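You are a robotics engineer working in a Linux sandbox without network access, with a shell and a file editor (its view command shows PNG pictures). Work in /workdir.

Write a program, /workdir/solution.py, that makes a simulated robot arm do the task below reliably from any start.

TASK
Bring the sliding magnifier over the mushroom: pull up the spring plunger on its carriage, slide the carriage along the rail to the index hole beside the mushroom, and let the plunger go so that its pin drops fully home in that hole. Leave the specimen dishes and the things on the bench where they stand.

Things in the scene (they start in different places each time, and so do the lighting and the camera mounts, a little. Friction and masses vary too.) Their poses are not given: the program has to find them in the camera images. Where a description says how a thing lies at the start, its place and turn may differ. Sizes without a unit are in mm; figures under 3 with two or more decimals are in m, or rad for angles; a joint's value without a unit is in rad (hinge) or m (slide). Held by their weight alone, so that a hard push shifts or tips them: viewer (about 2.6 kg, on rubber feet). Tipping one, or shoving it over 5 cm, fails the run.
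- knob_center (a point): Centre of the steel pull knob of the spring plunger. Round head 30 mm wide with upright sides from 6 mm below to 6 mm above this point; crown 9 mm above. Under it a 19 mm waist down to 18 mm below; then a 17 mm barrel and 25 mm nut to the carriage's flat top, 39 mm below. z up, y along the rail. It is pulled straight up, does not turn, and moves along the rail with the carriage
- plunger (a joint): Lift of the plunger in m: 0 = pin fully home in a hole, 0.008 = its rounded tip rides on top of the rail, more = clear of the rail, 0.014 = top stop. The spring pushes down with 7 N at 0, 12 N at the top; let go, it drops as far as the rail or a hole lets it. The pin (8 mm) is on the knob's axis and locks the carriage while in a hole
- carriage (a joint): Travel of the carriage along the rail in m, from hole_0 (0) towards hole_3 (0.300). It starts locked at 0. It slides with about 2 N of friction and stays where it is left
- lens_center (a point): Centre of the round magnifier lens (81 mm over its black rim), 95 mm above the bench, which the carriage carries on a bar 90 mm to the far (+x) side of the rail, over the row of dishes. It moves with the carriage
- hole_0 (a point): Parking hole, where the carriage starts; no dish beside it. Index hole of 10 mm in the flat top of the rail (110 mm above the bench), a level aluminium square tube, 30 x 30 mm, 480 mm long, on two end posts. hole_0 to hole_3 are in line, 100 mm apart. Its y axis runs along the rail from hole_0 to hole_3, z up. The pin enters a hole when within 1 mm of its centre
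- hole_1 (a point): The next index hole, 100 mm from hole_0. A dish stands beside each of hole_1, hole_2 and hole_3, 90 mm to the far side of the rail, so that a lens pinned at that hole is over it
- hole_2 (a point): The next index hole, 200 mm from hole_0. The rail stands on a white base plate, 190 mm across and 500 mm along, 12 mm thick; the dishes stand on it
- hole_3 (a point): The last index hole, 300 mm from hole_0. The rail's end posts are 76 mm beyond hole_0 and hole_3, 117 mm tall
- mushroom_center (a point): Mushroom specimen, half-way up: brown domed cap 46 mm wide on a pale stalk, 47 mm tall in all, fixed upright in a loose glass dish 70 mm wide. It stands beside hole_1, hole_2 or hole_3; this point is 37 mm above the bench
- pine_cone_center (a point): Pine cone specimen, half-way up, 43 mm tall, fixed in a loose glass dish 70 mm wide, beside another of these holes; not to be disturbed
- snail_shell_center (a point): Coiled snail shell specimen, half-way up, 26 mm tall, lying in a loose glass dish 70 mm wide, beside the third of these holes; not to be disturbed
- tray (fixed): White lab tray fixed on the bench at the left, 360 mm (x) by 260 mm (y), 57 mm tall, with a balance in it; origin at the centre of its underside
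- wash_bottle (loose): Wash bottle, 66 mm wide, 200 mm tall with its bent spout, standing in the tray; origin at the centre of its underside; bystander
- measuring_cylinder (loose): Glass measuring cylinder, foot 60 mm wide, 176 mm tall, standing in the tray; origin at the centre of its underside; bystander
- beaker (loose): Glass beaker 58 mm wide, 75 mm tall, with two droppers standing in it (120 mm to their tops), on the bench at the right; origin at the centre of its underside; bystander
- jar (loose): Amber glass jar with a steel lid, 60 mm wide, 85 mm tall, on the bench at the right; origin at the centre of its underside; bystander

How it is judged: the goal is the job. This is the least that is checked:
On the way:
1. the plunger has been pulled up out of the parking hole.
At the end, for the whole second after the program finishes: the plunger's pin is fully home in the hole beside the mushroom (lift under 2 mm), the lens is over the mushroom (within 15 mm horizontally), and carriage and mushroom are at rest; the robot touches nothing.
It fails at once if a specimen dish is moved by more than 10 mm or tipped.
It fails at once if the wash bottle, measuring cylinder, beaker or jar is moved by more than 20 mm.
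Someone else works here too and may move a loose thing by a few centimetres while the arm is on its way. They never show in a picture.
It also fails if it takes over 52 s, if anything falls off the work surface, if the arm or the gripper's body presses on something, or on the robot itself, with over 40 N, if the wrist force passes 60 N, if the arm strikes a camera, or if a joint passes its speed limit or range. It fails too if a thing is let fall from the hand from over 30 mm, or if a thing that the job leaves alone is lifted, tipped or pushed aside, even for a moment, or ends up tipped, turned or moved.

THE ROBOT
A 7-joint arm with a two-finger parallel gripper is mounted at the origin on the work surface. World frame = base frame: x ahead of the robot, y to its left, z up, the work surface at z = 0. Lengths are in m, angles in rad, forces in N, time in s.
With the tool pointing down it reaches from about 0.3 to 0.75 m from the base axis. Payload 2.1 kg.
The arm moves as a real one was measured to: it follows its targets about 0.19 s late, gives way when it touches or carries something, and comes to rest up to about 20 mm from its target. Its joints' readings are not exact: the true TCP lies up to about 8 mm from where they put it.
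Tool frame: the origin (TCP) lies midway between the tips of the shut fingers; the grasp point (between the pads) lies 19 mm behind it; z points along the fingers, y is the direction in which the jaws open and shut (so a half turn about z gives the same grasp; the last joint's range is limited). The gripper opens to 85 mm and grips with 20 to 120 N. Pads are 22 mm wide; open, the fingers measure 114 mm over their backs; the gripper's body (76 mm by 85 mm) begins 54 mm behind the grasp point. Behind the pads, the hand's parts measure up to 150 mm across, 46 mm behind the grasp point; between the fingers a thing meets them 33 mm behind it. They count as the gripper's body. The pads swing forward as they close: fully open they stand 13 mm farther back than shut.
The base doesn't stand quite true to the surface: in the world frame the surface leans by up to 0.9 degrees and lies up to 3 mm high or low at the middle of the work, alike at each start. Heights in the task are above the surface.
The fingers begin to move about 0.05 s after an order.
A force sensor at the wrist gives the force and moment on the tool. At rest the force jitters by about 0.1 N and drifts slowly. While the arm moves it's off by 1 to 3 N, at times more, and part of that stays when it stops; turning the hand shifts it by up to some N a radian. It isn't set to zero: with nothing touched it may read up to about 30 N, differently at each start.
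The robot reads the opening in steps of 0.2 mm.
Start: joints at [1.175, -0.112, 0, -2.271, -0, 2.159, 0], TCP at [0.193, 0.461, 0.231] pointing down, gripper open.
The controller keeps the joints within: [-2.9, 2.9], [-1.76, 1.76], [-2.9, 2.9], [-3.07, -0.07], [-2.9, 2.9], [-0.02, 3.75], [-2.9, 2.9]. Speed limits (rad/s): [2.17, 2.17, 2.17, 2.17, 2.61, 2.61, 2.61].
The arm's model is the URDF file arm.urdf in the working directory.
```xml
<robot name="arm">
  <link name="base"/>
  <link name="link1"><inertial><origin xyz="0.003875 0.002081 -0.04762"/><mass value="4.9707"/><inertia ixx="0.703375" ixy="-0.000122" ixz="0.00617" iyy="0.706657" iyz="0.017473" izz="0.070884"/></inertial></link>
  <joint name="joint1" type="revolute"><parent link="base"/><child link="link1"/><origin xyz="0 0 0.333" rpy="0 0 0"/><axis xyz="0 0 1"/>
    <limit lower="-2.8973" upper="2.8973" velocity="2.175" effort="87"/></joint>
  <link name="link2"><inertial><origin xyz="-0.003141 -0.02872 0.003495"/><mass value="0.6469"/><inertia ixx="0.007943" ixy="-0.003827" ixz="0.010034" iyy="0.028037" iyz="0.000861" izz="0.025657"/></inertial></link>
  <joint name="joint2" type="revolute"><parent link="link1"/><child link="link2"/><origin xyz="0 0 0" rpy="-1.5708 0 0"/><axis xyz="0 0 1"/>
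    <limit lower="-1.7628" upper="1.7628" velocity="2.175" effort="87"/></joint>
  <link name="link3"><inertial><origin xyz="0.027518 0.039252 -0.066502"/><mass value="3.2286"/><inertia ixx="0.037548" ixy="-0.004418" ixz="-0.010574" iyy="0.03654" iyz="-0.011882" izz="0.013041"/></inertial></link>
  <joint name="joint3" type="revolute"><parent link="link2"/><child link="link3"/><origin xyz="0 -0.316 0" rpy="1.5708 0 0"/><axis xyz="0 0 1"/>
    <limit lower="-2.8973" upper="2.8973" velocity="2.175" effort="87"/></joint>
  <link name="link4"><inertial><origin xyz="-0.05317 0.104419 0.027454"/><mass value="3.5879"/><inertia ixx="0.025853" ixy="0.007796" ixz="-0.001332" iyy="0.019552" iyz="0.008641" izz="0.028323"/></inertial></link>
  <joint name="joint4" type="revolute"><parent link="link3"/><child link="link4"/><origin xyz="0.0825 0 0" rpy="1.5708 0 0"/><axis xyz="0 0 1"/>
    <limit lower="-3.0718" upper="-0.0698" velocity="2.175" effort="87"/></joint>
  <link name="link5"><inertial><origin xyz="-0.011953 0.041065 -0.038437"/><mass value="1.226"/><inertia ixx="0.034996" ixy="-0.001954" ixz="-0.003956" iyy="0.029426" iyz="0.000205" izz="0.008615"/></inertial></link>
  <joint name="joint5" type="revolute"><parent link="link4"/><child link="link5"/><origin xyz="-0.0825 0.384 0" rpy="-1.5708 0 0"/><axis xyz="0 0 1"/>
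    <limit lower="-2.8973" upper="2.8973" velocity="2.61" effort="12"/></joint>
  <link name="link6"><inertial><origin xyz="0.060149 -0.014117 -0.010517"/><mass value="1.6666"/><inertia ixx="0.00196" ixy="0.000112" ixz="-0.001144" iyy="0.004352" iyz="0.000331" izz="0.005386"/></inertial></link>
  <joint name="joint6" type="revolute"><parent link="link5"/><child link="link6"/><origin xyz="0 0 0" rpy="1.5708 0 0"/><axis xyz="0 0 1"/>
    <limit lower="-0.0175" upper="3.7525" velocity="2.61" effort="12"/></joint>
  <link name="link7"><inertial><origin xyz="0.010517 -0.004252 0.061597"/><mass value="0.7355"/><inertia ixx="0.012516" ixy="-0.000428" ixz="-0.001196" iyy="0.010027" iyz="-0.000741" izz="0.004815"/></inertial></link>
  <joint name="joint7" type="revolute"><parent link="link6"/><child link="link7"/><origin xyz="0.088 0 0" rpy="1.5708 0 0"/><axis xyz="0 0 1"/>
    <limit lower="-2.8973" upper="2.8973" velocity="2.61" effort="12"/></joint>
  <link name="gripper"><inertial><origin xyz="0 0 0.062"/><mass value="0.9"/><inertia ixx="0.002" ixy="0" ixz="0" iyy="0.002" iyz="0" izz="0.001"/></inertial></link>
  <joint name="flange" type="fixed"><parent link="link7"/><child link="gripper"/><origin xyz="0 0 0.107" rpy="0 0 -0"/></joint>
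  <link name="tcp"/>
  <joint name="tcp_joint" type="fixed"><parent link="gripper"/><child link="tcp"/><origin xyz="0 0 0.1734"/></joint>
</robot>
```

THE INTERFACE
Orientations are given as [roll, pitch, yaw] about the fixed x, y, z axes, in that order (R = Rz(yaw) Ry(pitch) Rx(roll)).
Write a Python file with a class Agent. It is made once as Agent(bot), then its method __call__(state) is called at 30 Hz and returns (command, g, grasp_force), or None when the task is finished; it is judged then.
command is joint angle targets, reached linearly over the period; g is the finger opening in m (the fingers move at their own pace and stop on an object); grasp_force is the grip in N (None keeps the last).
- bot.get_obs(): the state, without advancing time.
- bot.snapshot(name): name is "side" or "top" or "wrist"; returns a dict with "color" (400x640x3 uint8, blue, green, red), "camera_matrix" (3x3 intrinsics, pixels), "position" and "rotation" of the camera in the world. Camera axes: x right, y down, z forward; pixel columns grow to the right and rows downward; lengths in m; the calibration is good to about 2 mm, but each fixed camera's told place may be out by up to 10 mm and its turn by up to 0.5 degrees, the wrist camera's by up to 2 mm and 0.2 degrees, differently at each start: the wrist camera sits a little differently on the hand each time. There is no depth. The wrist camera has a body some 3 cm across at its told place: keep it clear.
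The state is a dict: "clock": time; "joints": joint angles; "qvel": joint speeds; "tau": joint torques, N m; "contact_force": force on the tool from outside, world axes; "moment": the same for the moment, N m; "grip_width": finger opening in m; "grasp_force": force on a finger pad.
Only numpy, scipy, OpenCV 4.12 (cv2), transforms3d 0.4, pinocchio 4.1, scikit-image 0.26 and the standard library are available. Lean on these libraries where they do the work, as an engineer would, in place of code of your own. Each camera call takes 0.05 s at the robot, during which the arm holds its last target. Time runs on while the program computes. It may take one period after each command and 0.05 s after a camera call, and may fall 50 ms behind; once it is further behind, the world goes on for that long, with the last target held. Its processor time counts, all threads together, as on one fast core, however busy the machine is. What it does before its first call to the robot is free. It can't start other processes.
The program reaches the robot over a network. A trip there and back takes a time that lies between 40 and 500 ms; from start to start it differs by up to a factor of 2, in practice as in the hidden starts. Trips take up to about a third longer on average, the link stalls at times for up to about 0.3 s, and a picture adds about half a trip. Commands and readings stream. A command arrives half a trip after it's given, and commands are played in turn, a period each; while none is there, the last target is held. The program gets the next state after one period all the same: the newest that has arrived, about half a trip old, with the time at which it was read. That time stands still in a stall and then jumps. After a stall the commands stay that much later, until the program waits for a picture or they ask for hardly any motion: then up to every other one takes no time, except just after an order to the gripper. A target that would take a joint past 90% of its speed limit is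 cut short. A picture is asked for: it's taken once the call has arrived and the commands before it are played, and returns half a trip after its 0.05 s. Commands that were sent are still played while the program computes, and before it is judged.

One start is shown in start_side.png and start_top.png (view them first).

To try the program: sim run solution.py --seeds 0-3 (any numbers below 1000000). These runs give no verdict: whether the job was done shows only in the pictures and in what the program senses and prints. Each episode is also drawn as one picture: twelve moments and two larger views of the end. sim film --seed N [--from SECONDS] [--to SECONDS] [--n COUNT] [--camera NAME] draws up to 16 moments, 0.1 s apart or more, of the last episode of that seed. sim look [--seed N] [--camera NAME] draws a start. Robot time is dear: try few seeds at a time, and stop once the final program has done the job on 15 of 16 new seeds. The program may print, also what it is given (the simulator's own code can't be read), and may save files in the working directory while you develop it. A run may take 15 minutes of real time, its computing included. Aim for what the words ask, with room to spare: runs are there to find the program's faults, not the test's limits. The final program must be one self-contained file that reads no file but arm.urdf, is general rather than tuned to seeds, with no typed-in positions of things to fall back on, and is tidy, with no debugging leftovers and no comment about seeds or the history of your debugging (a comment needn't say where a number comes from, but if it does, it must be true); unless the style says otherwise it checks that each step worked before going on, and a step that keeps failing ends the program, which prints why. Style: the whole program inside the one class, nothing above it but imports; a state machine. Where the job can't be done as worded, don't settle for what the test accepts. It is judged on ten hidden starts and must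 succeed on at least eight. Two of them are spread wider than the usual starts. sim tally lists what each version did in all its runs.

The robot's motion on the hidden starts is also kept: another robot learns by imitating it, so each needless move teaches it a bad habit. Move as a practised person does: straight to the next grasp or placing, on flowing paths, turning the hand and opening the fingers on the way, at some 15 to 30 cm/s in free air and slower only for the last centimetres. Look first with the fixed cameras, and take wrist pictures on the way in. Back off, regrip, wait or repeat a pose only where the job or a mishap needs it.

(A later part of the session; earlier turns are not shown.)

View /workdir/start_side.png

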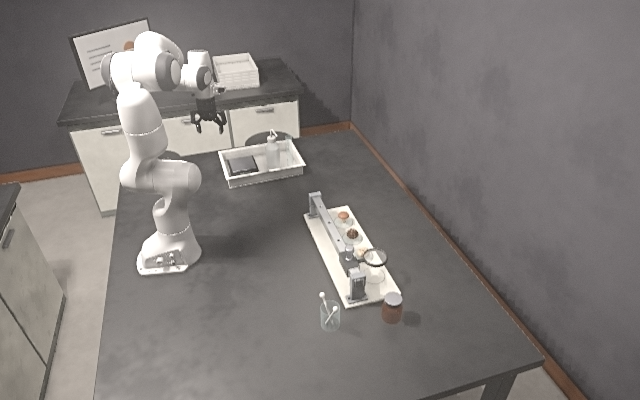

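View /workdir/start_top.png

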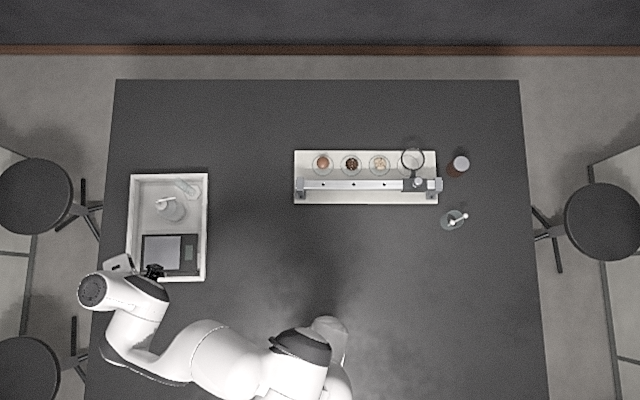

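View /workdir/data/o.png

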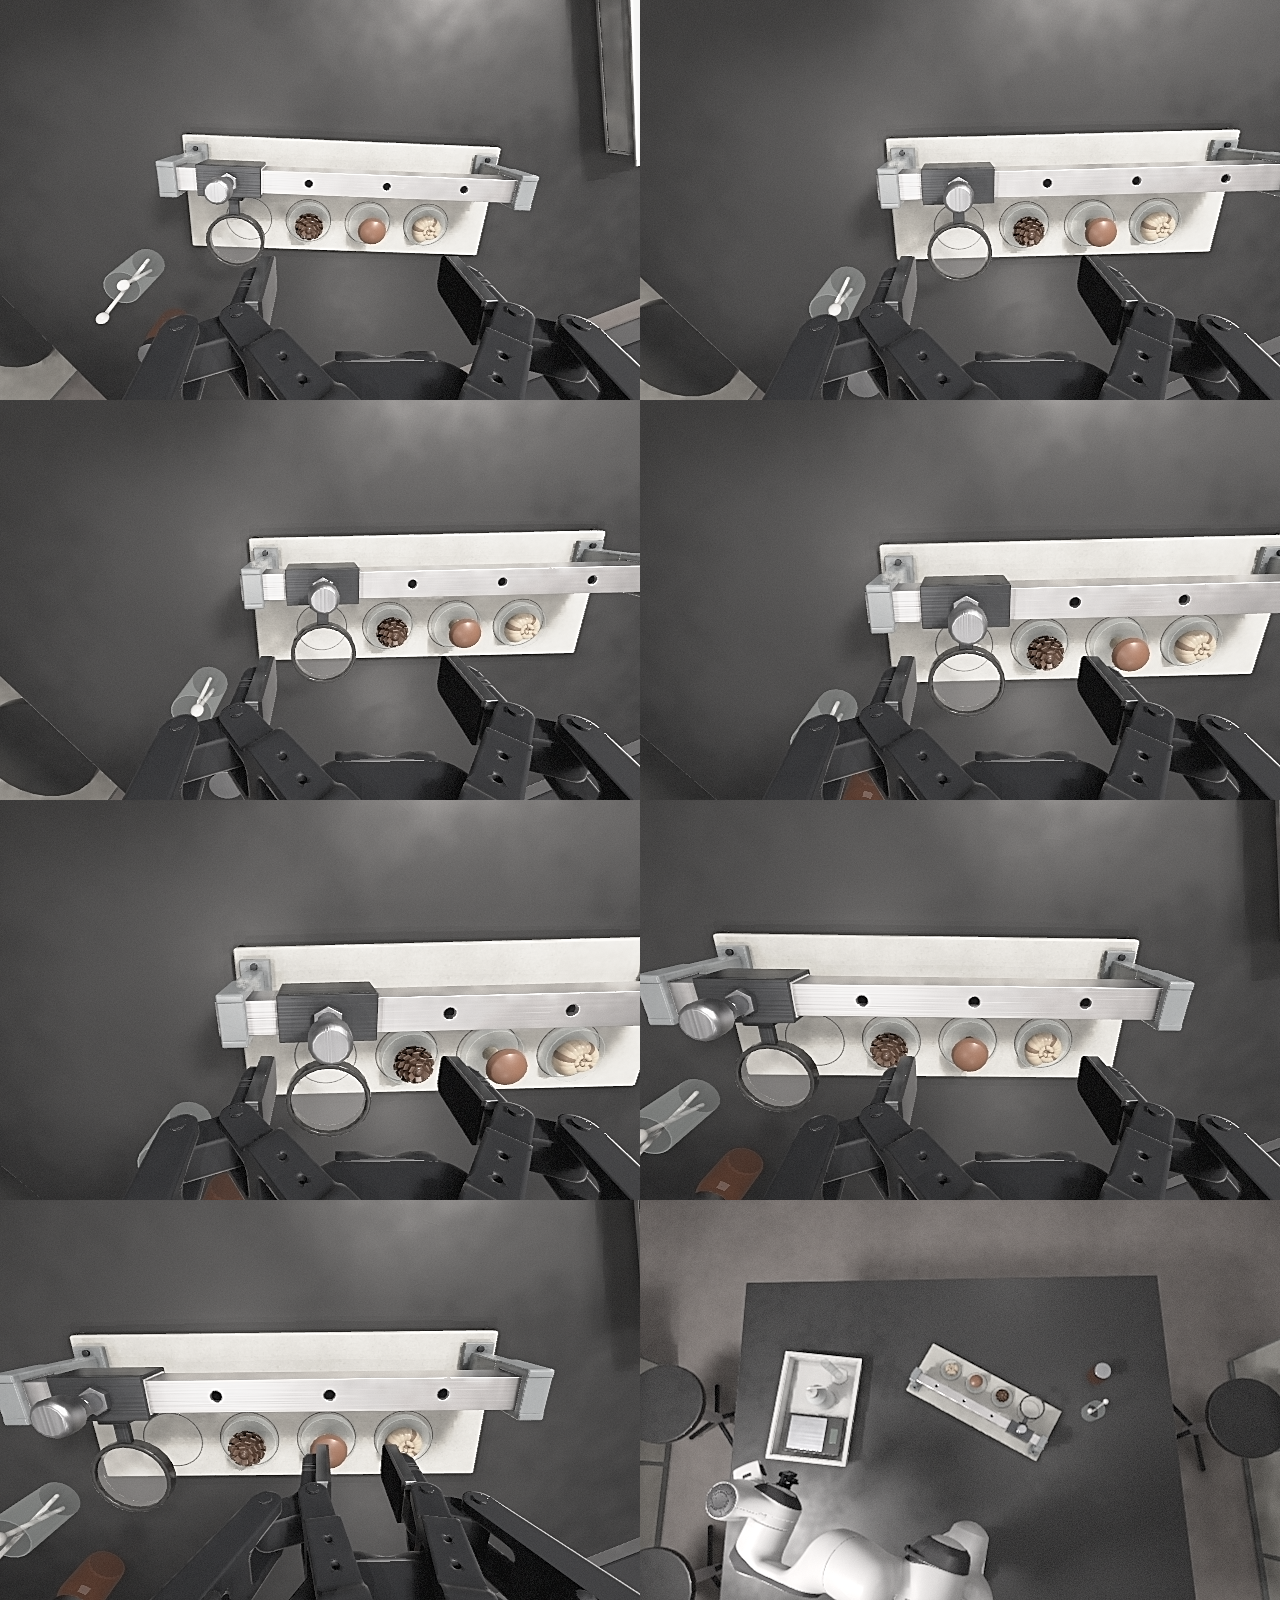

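```bash
cd /workdir; cat > dev/ident.py <<'E'
import pickle,glob,numpy as np,pinocchio as pin
from scipy.optimize import least_squares
np.set_printoptions(precision=3,suppress=True,linewidth=200)
d=pickle.load(open(glob.glob('/workdir/data/exp1*')[0],'rb'));L=d['log']
m=pin.buildModelFromUrdf('arm.urdf');D=m.createData();f=m.getFrameId('tcp')
t=np.array([l['clock'] for l in L]);q=np.array([l['joints'] for l in L]);c=np.array([l['cmd'] for l in L]);v=np.array([l['qvel'] for l in L]);tau=np.array([l['tau'] for l in L])
print(np.diff(t)[:60])
g=np.array([pin.computeGeneralizedGravity(m,D,x).copy() for x in q])
for i in range(0,len(t),8): print('%.2f'%t[i],tau[i]-g[i],(c[i]-q[i])*1e3,v[i])
E
python dev/ident.py
```

```text
[0.267 0.    0.092 0.033 0.033 0.025 0.042 0.025 0.042 0.033 0.025 0.033 0.042 0.025 0.    0.075 0.033 0.033 0.025 0.042 0.033 0.025 0.042 0.025 0.033 0.042 0.033 0.033 0.033 0.033 0.025 0.033 0.042
 0.033 0.033 0.033 0.033 0.033 0.025 0.042 0.033 0.033 0.025 0.042 0.025 0.033 0.042 0.033 0.033 0.033 0.025 0.042 0.033 0.033 0.025 0.042 0.033 0.025 0.042 0.033]
0.00 [ 0.007 -0.781 -0.003  0.29  -0.002  0.083 -0.061] [-0.097 -3.234  0.    -4.595 -0.008  5.718 -0.031] [-0.002 -0.001 -0.002 -0.     0.001  0.004  0.   ]
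0.52 [-0.16  -0.564 -0.129 -0.111 -0.005  0.144 -0.056] [-47.216 -51.131   0.006  -8.258  -0.008 -38.259 -18.663] [ 0.001  0.003  0.002 -0.002  0.001 -0.     0.   ]
0.79 [-3.447 -5.685 -2.472  2.285 -0.314 -0.823 -0.497] [-172.73  -150.18     2.368   18.437   -0.01  -165.614  -80.235] [-0.239 -0.121 -0.01   0.     0.002 -0.126  0.002]
1.05 [-1.155 -3.636 -0.384  2.239 -0.353 -0.815 -0.585] [-168.608 -112.838    8.647   61.215   -0.    -168.268  -90.574] [-0.588 -0.436 -0.045  0.13  -0.001 -0.533 -0.291]
1.32 [ 1.291  0.11   1.895  0.262 -0.082 -0.893 -0.51 ] [-45.438 -22.149  16.303  26.146  -0.004 -57.925 -26.674] [-0.331 -0.215  0.     0.119 -0.001 -0.282 -0.158]
1.59 [-1.187 -1.529  0.409  1.096 -0.138 -0.779 -0.271] [-56.753 -35.337  16.244 -16.799  -0.006 -30.772  13.373] [-0.004  0.     0.001  0.001  0.002 -0.017  0.001]
1.86 [-2.766 -3.735 -1.167 -0.179 -0.147 -0.858  0.575] [-164.089 -121.382   16.248  -97.773   -0.002  -26.495   87.982] [-0.281 -0.069 -0.    -0.072  0.002 -0.042  0.081]
2.12 [-2.399 -3.498 -1.307  0.035 -0.266 -0.844  0.492] [-281.672 -148.779   16.275 -119.5     -0.002  -22.572  121.784] [-0.699 -0.339 -0.    -0.304 -0.    -0.049  0.289]
2.39 [-1.38  -1.68  -0.514  0.027 -0.334 -0.802  0.441] [-337.934  -50.445   19.259  -41.814    0.003   -4.667  123.966] [-1.057 -0.281 -0.019 -0.251  0.001  0.     0.283]
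2.65 [-0.287 -0.575  0.272  0.458 -0.239  0.168  0.463] [-281.153   65.373   22.01    51.761   -0.002   17.243  136.571] [-1.068  0.017 -0.004  0.002  0.001  0.007  0.289]
2.92 [ 0.269  0.269  1.025  2.185 -0.068  0.64   0.488] [-147.311  107.358   22.201   98.286   -0.004   12.598  114.716] [-0.681  0.253 -0.003  0.176  0.001  0.094  0.312]
3.19 [ 0.027 -1.149  1.318  1.878  0.052  0.585  0.487] [-48.901  49.486  22.197  56.046  -0.008  -0.414  61.188] [-0.256  0.256  0.003  0.204  0.     0.023  0.188]
3.62 [-1.098 -0.689  0.75   1.945  0.047  0.471  0.533] [-41.696   0.058  21.867   2.356  -0.001   9.025   4.139] [ 0.     0.001  0.001  0.007 -0.001  0.001  0.015]
3.88 [-2.74  -0.193 -0.499 -0.652 -0.383  0.589 -0.489] [-136.55   -24.015   21.838  -72.499   -0.007   60.292 -105.279] [-0.178  0.     0.003 -0.032  0.     0.014 -0.   ]
4.15 [-1.686 -1.555 -0.11  -0.104 -0.372  0.611 -0.552] [-151.149  -27.537   21.821  -85.579   -0.002   76.583 -143.586] [-0.518 -0.    -0.002 -0.26   0.001  0.231 -0.485]
4.41 [ 0.36  -2.091  1.527  0.794 -0.178  0.704 -0.485] [-54.564 -25.549  21.824 -35.808   0.001  34.275 -52.918] [-0.325 -0.    -0.    -0.161 -0.     0.145 -0.313]
4.83 [-0.943 -1.993  0.734  0.225 -0.193  0.645 -0.491] [-21.359 -25.539  19.705 -17.832  -0.008  15.964 -19.696] [-0.001  0.001  0.009 -0.    -0.001  0.004 -0.001]
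5.09 [-0.909 -1.998  0.799  0.224 -0.204  0.646 -0.503] [-21.35  -25.538  19.06  -17.825  -0.005  15.773 -19.695] [-0.     0.     0.    -0.001 -0.001 -0.001  0.001]
5.52 [-0.91  -1.986  0.802  0.228 -0.198  0.648 -0.508] [-21.354 -22.942  19.066 -23.52   -0.004  24.052 -19.692] [-0.001  0.001 -0.002  0.    -0.002 -0.002  0.001]
5.78 [-0.914 -0.203  0.791 -1.017 -0.206  0.583 -0.511] [-21.359  12.975  19.061 -77.685  -0.007 110.58  -19.688] [-0.002 -0.    -0.002 -0.111 -0.     0.156 -0.002]
6.05 [-0.936  0.278  0.778  0.112 -0.224  0.655 -0.506] [-21.357  29.258  19.061 -48.512  -0.004  88.53  -19.694] [ 0.001  0.134 -0.001 -0.273 -0.001  0.399 -0.001]
6.31 [-0.957 -1.908  0.774  1.249 -0.218  0.761 -0.51 ] [-21.359  -6.527  19.061  -6.748  -0.009  19.255 -19.699] [-0.003  0.079 -0.    -0.037  0.001  0.09  -0.002]
6.58 [-0.955 -1.077  0.782  0.571 -0.223  0.642 -0.504] [-21.359 -10.81   19.062  -5.748  -0.003  13.278 -19.699] [-0.     0.003  0.001 -0.002 -0.002  0.005 -0.   ]
7.00 [-0.963 -1.086  0.781  0.572 -0.222  0.658 -0.509] [-21.353 -10.496  19.063  -6.071  -0.014  13.622 -19.698] [-0.001 -0.    -0.001  0.002  0.001 -0.002  0.001]
7.26 [-0.96  -0.584  0.778  0.059 -0.233  0.668 -0.508] [-21.357   9.443  19.064 -24.656  -0.01   51.713 -19.693] [-0.     0.001 -0.     0.001  0.001  0.01   0.001]
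7.53 [-0.969  0.511  0.774 -0.382 -0.227  0.621 -0.506] [-21.36   27.598  19.065 -28.912  -0.004  67.543 -19.693] [-0.     0.085  0.001 -0.112  0.001  0.207 -0.001]
7.80 [-0.968 -1.237  0.775  0.702 -0.224  0.718 -0.519] [-21.357  -0.29   19.073  -7.24   -0.006  22.417 -19.688] [-0.001  0.086 -0.    -0.028 -0.001  0.085  0.001]
8.07 [-0.983 -0.692  0.772  0.313 -0.226  0.648 -0.511] [-21.357  -7.407  19.063  -6.15   -0.006  15.532 -19.694] [-0.    -0.    -0.001  0.001 -0.001  0.005 -0.   ]
8.32 [-0.974 -0.701  0.773  0.315 -0.219  0.656 -0.517] [-21.354  -7.411  19.063  -6.154  -0.009  15.219 -19.691] [ 0.001 -0.     0.    -0.    -0.001 -0.001 -0.001]
8.74 [-0.971 -1.116  0.779  0.685 -0.229  0.581 -0.511] [-21.349 -16.413  19.067   0.357  -0.011  -0.305 -19.692] [-0.     0.001  0.001 -0.001 -0.     0.    -0.001]
9.02 [-0.964 -2.299  0.789  1.771 -0.225  0.387 -0.513] [-21.353 -25.125  19.069   7.098  -0.005 -15.763 -19.692] [-0.002  0.002 -0.001  0.    -0.001  0.001 -0.   ]
9.28 [-0.959 -2.44   0.796  1.89  -0.217 -0.119 -0.52 ] [-21.359 -30.346  19.064  12.333  -0.005 -31.16  -19.694] [-0.004 -0.027 -0.001  0.013 -0.    -0.001 -0.002]
9.54 [-0.95  -2.274  0.797  1.814 -0.223 -0.681 -0.521] [-21.351 -30.441  19.063  16.479  -0.011 -46.492 -19.699] [ 0.002 -0.031  0.     0.01   0.001  0.001 -0.   ]
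9.82 [-0.945 -2.372  0.8    1.923 -0.224 -0.779 -0.518] [-21.352 -30.688  19.062  20.507   0.    -56.797 -19.693] [-0.    -0.025  0.002  0.022 -0.002 -0.045  0.001]
10.08 [-0.941 -2.298  0.802  1.851 -0.216 -0.777 -0.516] [-21.355 -27.612  19.06   18.303  -0.008 -51.727 -19.691] [ 0.    -0.033 -0.001  0.026 -0.    -0.059  0.001]
10.35 [-0.939 -2.011  0.805  1.667 -0.222 -0.807 -0.518] [-21.353 -20.069  19.059  12.369  -0.005 -39.237 -19.692] [ 0.002 -0.017 -0.001  0.007  0.001 -0.018  0.001]
10.61 [-0.941 -2.176  0.798  1.783 -0.224 -0.773 -0.519] [-21.355 -18.96   19.067  12.168  -0.002 -37.961 -19.693] [ 0.002 -0.    -0.    -0.001 -0.002  0.001 -0.   ]
10.88 [-0.935 -2.173  0.806  1.785 -0.232 -0.774 -0.517] [-17.392 -18.759  19.057  12.362  -0.004 -37.892 -15.73 ] [-0.001  0.001 -0.     0.002  0.001 -0.    -0.001]
11.14 [-0.089 -2.149  1.079  1.815 -0.144 -0.779 -0.364] [ 18.734 -15.994  17.921  15.023  -0.005 -37.787  20.397] [-0.001  0.001  0.019  0.001  0.001 -0.002  0.001]
11.41 [ 1.264 -1.901  1.458  1.93   0.28  -0.752  0.609] [ 86.478  -3.505  10.196  26.854  -0.003 -37.393 100.063] [ 0.152 -0.     0.007  0.005 -0.002 -0.001  0.03 ]
11.68 [ 0.862 -0.705  1.15   1.929  0.274 -0.784  0.564] [118.722  26.832   7.517  52.317  -0.009 -36.978 144.102] [ 0.356  0.     0.017  0.029 -0.001 -0.     0.354]
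11.95 [ 0.325  0.212  0.692  1.842  0.274 -0.781  0.543] [113.738  62.615   4.364  81.026  -0.005 -37.388 138.866] [ 0.41   0.091  0.008  0.109 -0.001 -0.002  0.411]
12.21 [ 0.023 -0.258  0.437  1.803  0.257 -0.766  0.525] [ 83.505  66.069   3.554  85.798  -0.007 -39.81  108.777] [ 0.344  0.174  0.002  0.173  0.001 -0.002  0.342]
12.47 [-0.178 -0.626  0.167  1.744  0.231 -0.811  0.521] [ 38.717  41.117   3.444  62.867  -0.013 -40.975  64.406] [ 0.204  0.148  0.002  0.147 -0.    -0.009  0.204]
12.74 [-0.059 -0.71   0.097  1.739  0.232 -0.812  0.533] [  7.746  15.027   3.446  36.414  -0.002 -38.414  33.321] [ 0.058  0.061 -0.002  0.067  0.001 -0.011  0.06 ]
13.01 [ 0.287 -0.527  0.278  1.84   0.234 -0.791  0.539] [  3.56    7.833   3.451  28.685  -0.007 -36.581  28.438] [-0.001  0.001 -0.001  0.005  0.    -0.003  0.   ]
13.28 [ 0.283 -0.504  0.27   1.847  0.228 -0.783  0.538] [  3.564   7.798   3.452  28.316  -0.011 -36.127  28.352] [ 0.001  0.001 -0.002 -0.001 -0.     0.     0.001]
13.70 [ 0.295 -0.497  0.274  1.849  0.232 -0.796  0.544] [  9.733  12.192   3.448  33.137  -0.005 -36.533  34.504] [ 0.002 -0.002  0.    -0.    -0.001 -0.003  0.001]
13.97 [ 0.633 -0.339  0.572  1.867  0.241 -0.789  0.537] [ 16.204  17.771   3.448  38.57   -0.009 -37.055  40.237] [ 0.033  0.018 -0.     0.019  0.001 -0.002  0.031]
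14.24 [ 0.447 -0.427  0.44   1.857  0.239 -0.792  0.534] [ 14.982  18.369   3.452  39.224  -0.006 -37.378  39.311] [ 0.039  0.03   0.     0.031 -0.001 -0.001  0.039]
14.51 [ 0.48  -0.45   0.462  1.855  0.24  -0.789  0.536] [ 14.785  18.209   3.448  39.38   -0.007 -37.572  39.164] [ 0.037  0.027 -0.003  0.03  -0.002 -0.003  0.038]
14.78 [ 0.473 -0.447  0.458  1.852  0.243 -0.792  0.543] [ 14.664  18.341   3.448  39.602  -0.006 -37.638  39.064] [ 0.034  0.026  0.002  0.03   0.001 -0.002  0.037]
15.04 [ 0.475 -0.449  0.472  1.855  0.232 -0.791  0.543] [ 14.488  18.518   3.449  39.876  -0.013 -37.716  38.912] [ 0.036  0.031  0.002  0.033  0.002 -0.003  0.036]
15.30 [ 0.023 -0.594  0.121  1.726  0.228 -0.815  0.518] [ -3.401   3.951   3.446  23.549  -0.011 -35.803  21.254] [ 0.016  0.02  -0.002  0.016 -0.001 -0.003  0.011]
15.57 [-1.077 -0.832 -0.658  1.432  0.174 -0.786  0.441] [-13.203  -4.35    3.461  14.581  -0.009 -33.484  11.605] [-0.001 -0.    -0.    -0.001  0.    -0.008  0.   ]
15.83 [-1.542 -1.167 -0.854  1.022  0.069 -0.789  0.236] [-21.158 -11.712   4.866   6.333  -0.003 -30.885   2.004] [-0.023 -0.001 -0.005 -0.001  0.    -0.007 -0.   ]
16.11 [-1.384 -1.514 -0.708  0.611 -0.01  -0.791 -0.016] [-21.966 -18.961   5.32   -1.72   -0.003 -28.236  -7.685] [-0.034  0.001 -0.003 -0.001  0.    -0.006  0.001]
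16.38 [-1.402 -1.833 -0.694  0.23  -0.1   -0.79  -0.23 ] [-22.986 -26.082   5.307  -9.603  -0.002 -25.726 -17.483] [-0.032  0.002 -0.     0.001 -0.    -0.008  0.001]
16.63 [-1.335 -2.097 -0.595 -0.064 -0.167 -0.792 -0.429] [-22.755 -25.218   5.315  -8.63   -0.01  -24.235 -25.501] [-0.027 -0.001 -0.    -0.003  0.001 -0.003  0.001]
16.91 [-1.35  -2.002 -0.584  0.343 -0.206 -0.71  -0.534] [-20.365 -11.223   5.315   7.897  -0.012 -25.639 -29.37 ] [-0.023  0.001 -0.003 -0.001 -0.002 -0.    -0.014]
17.17 [-1.411 -1.495 -0.625  1.219 -0.208 -0.548 -0.542] [-20.257   2.752   5.312  23.582  -0.007 -27.339 -30.171] [-0.015 -0.     0.     0.001 -0.001  0.003 -0.017]
17.44 [-1.407 -0.849 -0.632  1.991 -0.213 -0.423 -0.538] [-20.115  16.711   5.314  39.119  -0.002 -29.223 -30.07 ] [-0.016 -0.001 -0.001  0.008 -0.     0.    -0.019]
17.70 [-1.425 -0.203 -0.635  1.819 -0.201 -0.544 -0.535] [-20.147  28.628   5.31   48.822  -0.004 -31.269 -30.116] [-0.018  0.026 -0.002  0.04   0.     0.001 -0.017]
17.98 [-1.417 -0.444 -0.634  1.858 -0.206 -0.582 -0.536] [-19.819  29.889   5.312  50.626  -0.012 -33.491 -29.803] [-0.016  0.055  0.     0.06   0.    -0.    -0.018]
18.24 [-1.412 -0.488 -0.635  1.859 -0.204 -0.658 -0.536] [-12.927   8.078   5.313  26.746  -0.008 -32.358 -22.965] [-0.018  0.053  0.     0.058 -0.001  0.001 -0.017]
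18.51 [-0.894 -0.889 -0.24   1.279 -0.178 -0.779 -0.5  ] [ -6.796 -12.184   5.315   4.665  -0.006 -30.207 -17.045] [-0.001  0.002 -0.001  0.002  0.001 -0.     0.001]
18.77 [-0.261 -1.497  0.214  0.48  -0.151 -0.79  -0.464] [ -2.175 -26.126   5.315 -11.249  -0.006 -26.431 -12.424] [ 0.001 -0.     0.     0.001 -0.001 -0.012 -0.   ]
19.03 [ 0.37  -2.174  0.671 -0.148 -0.13  -0.795 -0.414] [  2.535 -40.094   5.311 -26.768  -0.01  -21.817  -7.705] [-0.001  0.002  0.001 -0.006  0.002 -0.003  0.   ]
19.31 [ 0.53  -2.997  0.783  0.008 -0.084 -0.703 -0.314] [  5.56  -52.578   5.311 -36.177  -0.009 -20.107  -2.896] [ 0.017 -0.023  0.    -0.04  -0.003  0.002 -0.   ]
19.57 [ 0.451 -2.739  0.711 -0.02  -0.037 -0.68  -0.189] [  5.233 -53.202   5.316 -36.3    -0.008 -18.825   1.378] [ 0.015 -0.058  0.001 -0.055  0.001 -0.    -0.001]
19.84 [ 0.36  -2.496  0.611  0.069 -0.002 -0.617 -0.103] [  1.047 -38.482   5.311 -21.078  -0.005 -18.829   1.385] [ 0.012 -0.047 -0.    -0.045 -0.001  0.001 -0.   ]
20.10 [ 0.411 -2.566  0.635 -0.021 -0.008 -0.607 -0.111] [  0.257 -33.078   5.311 -15.813  -0.005 -18.83    1.378] [-0.001 -0.002 -0.    -0.003 -0.     0.001 -0.001]
20.38 [ 0.414 -2.594  0.637 -0.026 -0.013 -0.608 -0.118] [  0.264 -33.037   5.313 -15.579  -0.009 -18.827   1.379] [ 0.003  0.001 -0.001 -0.001 -0.     0.001 -0.001]
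```

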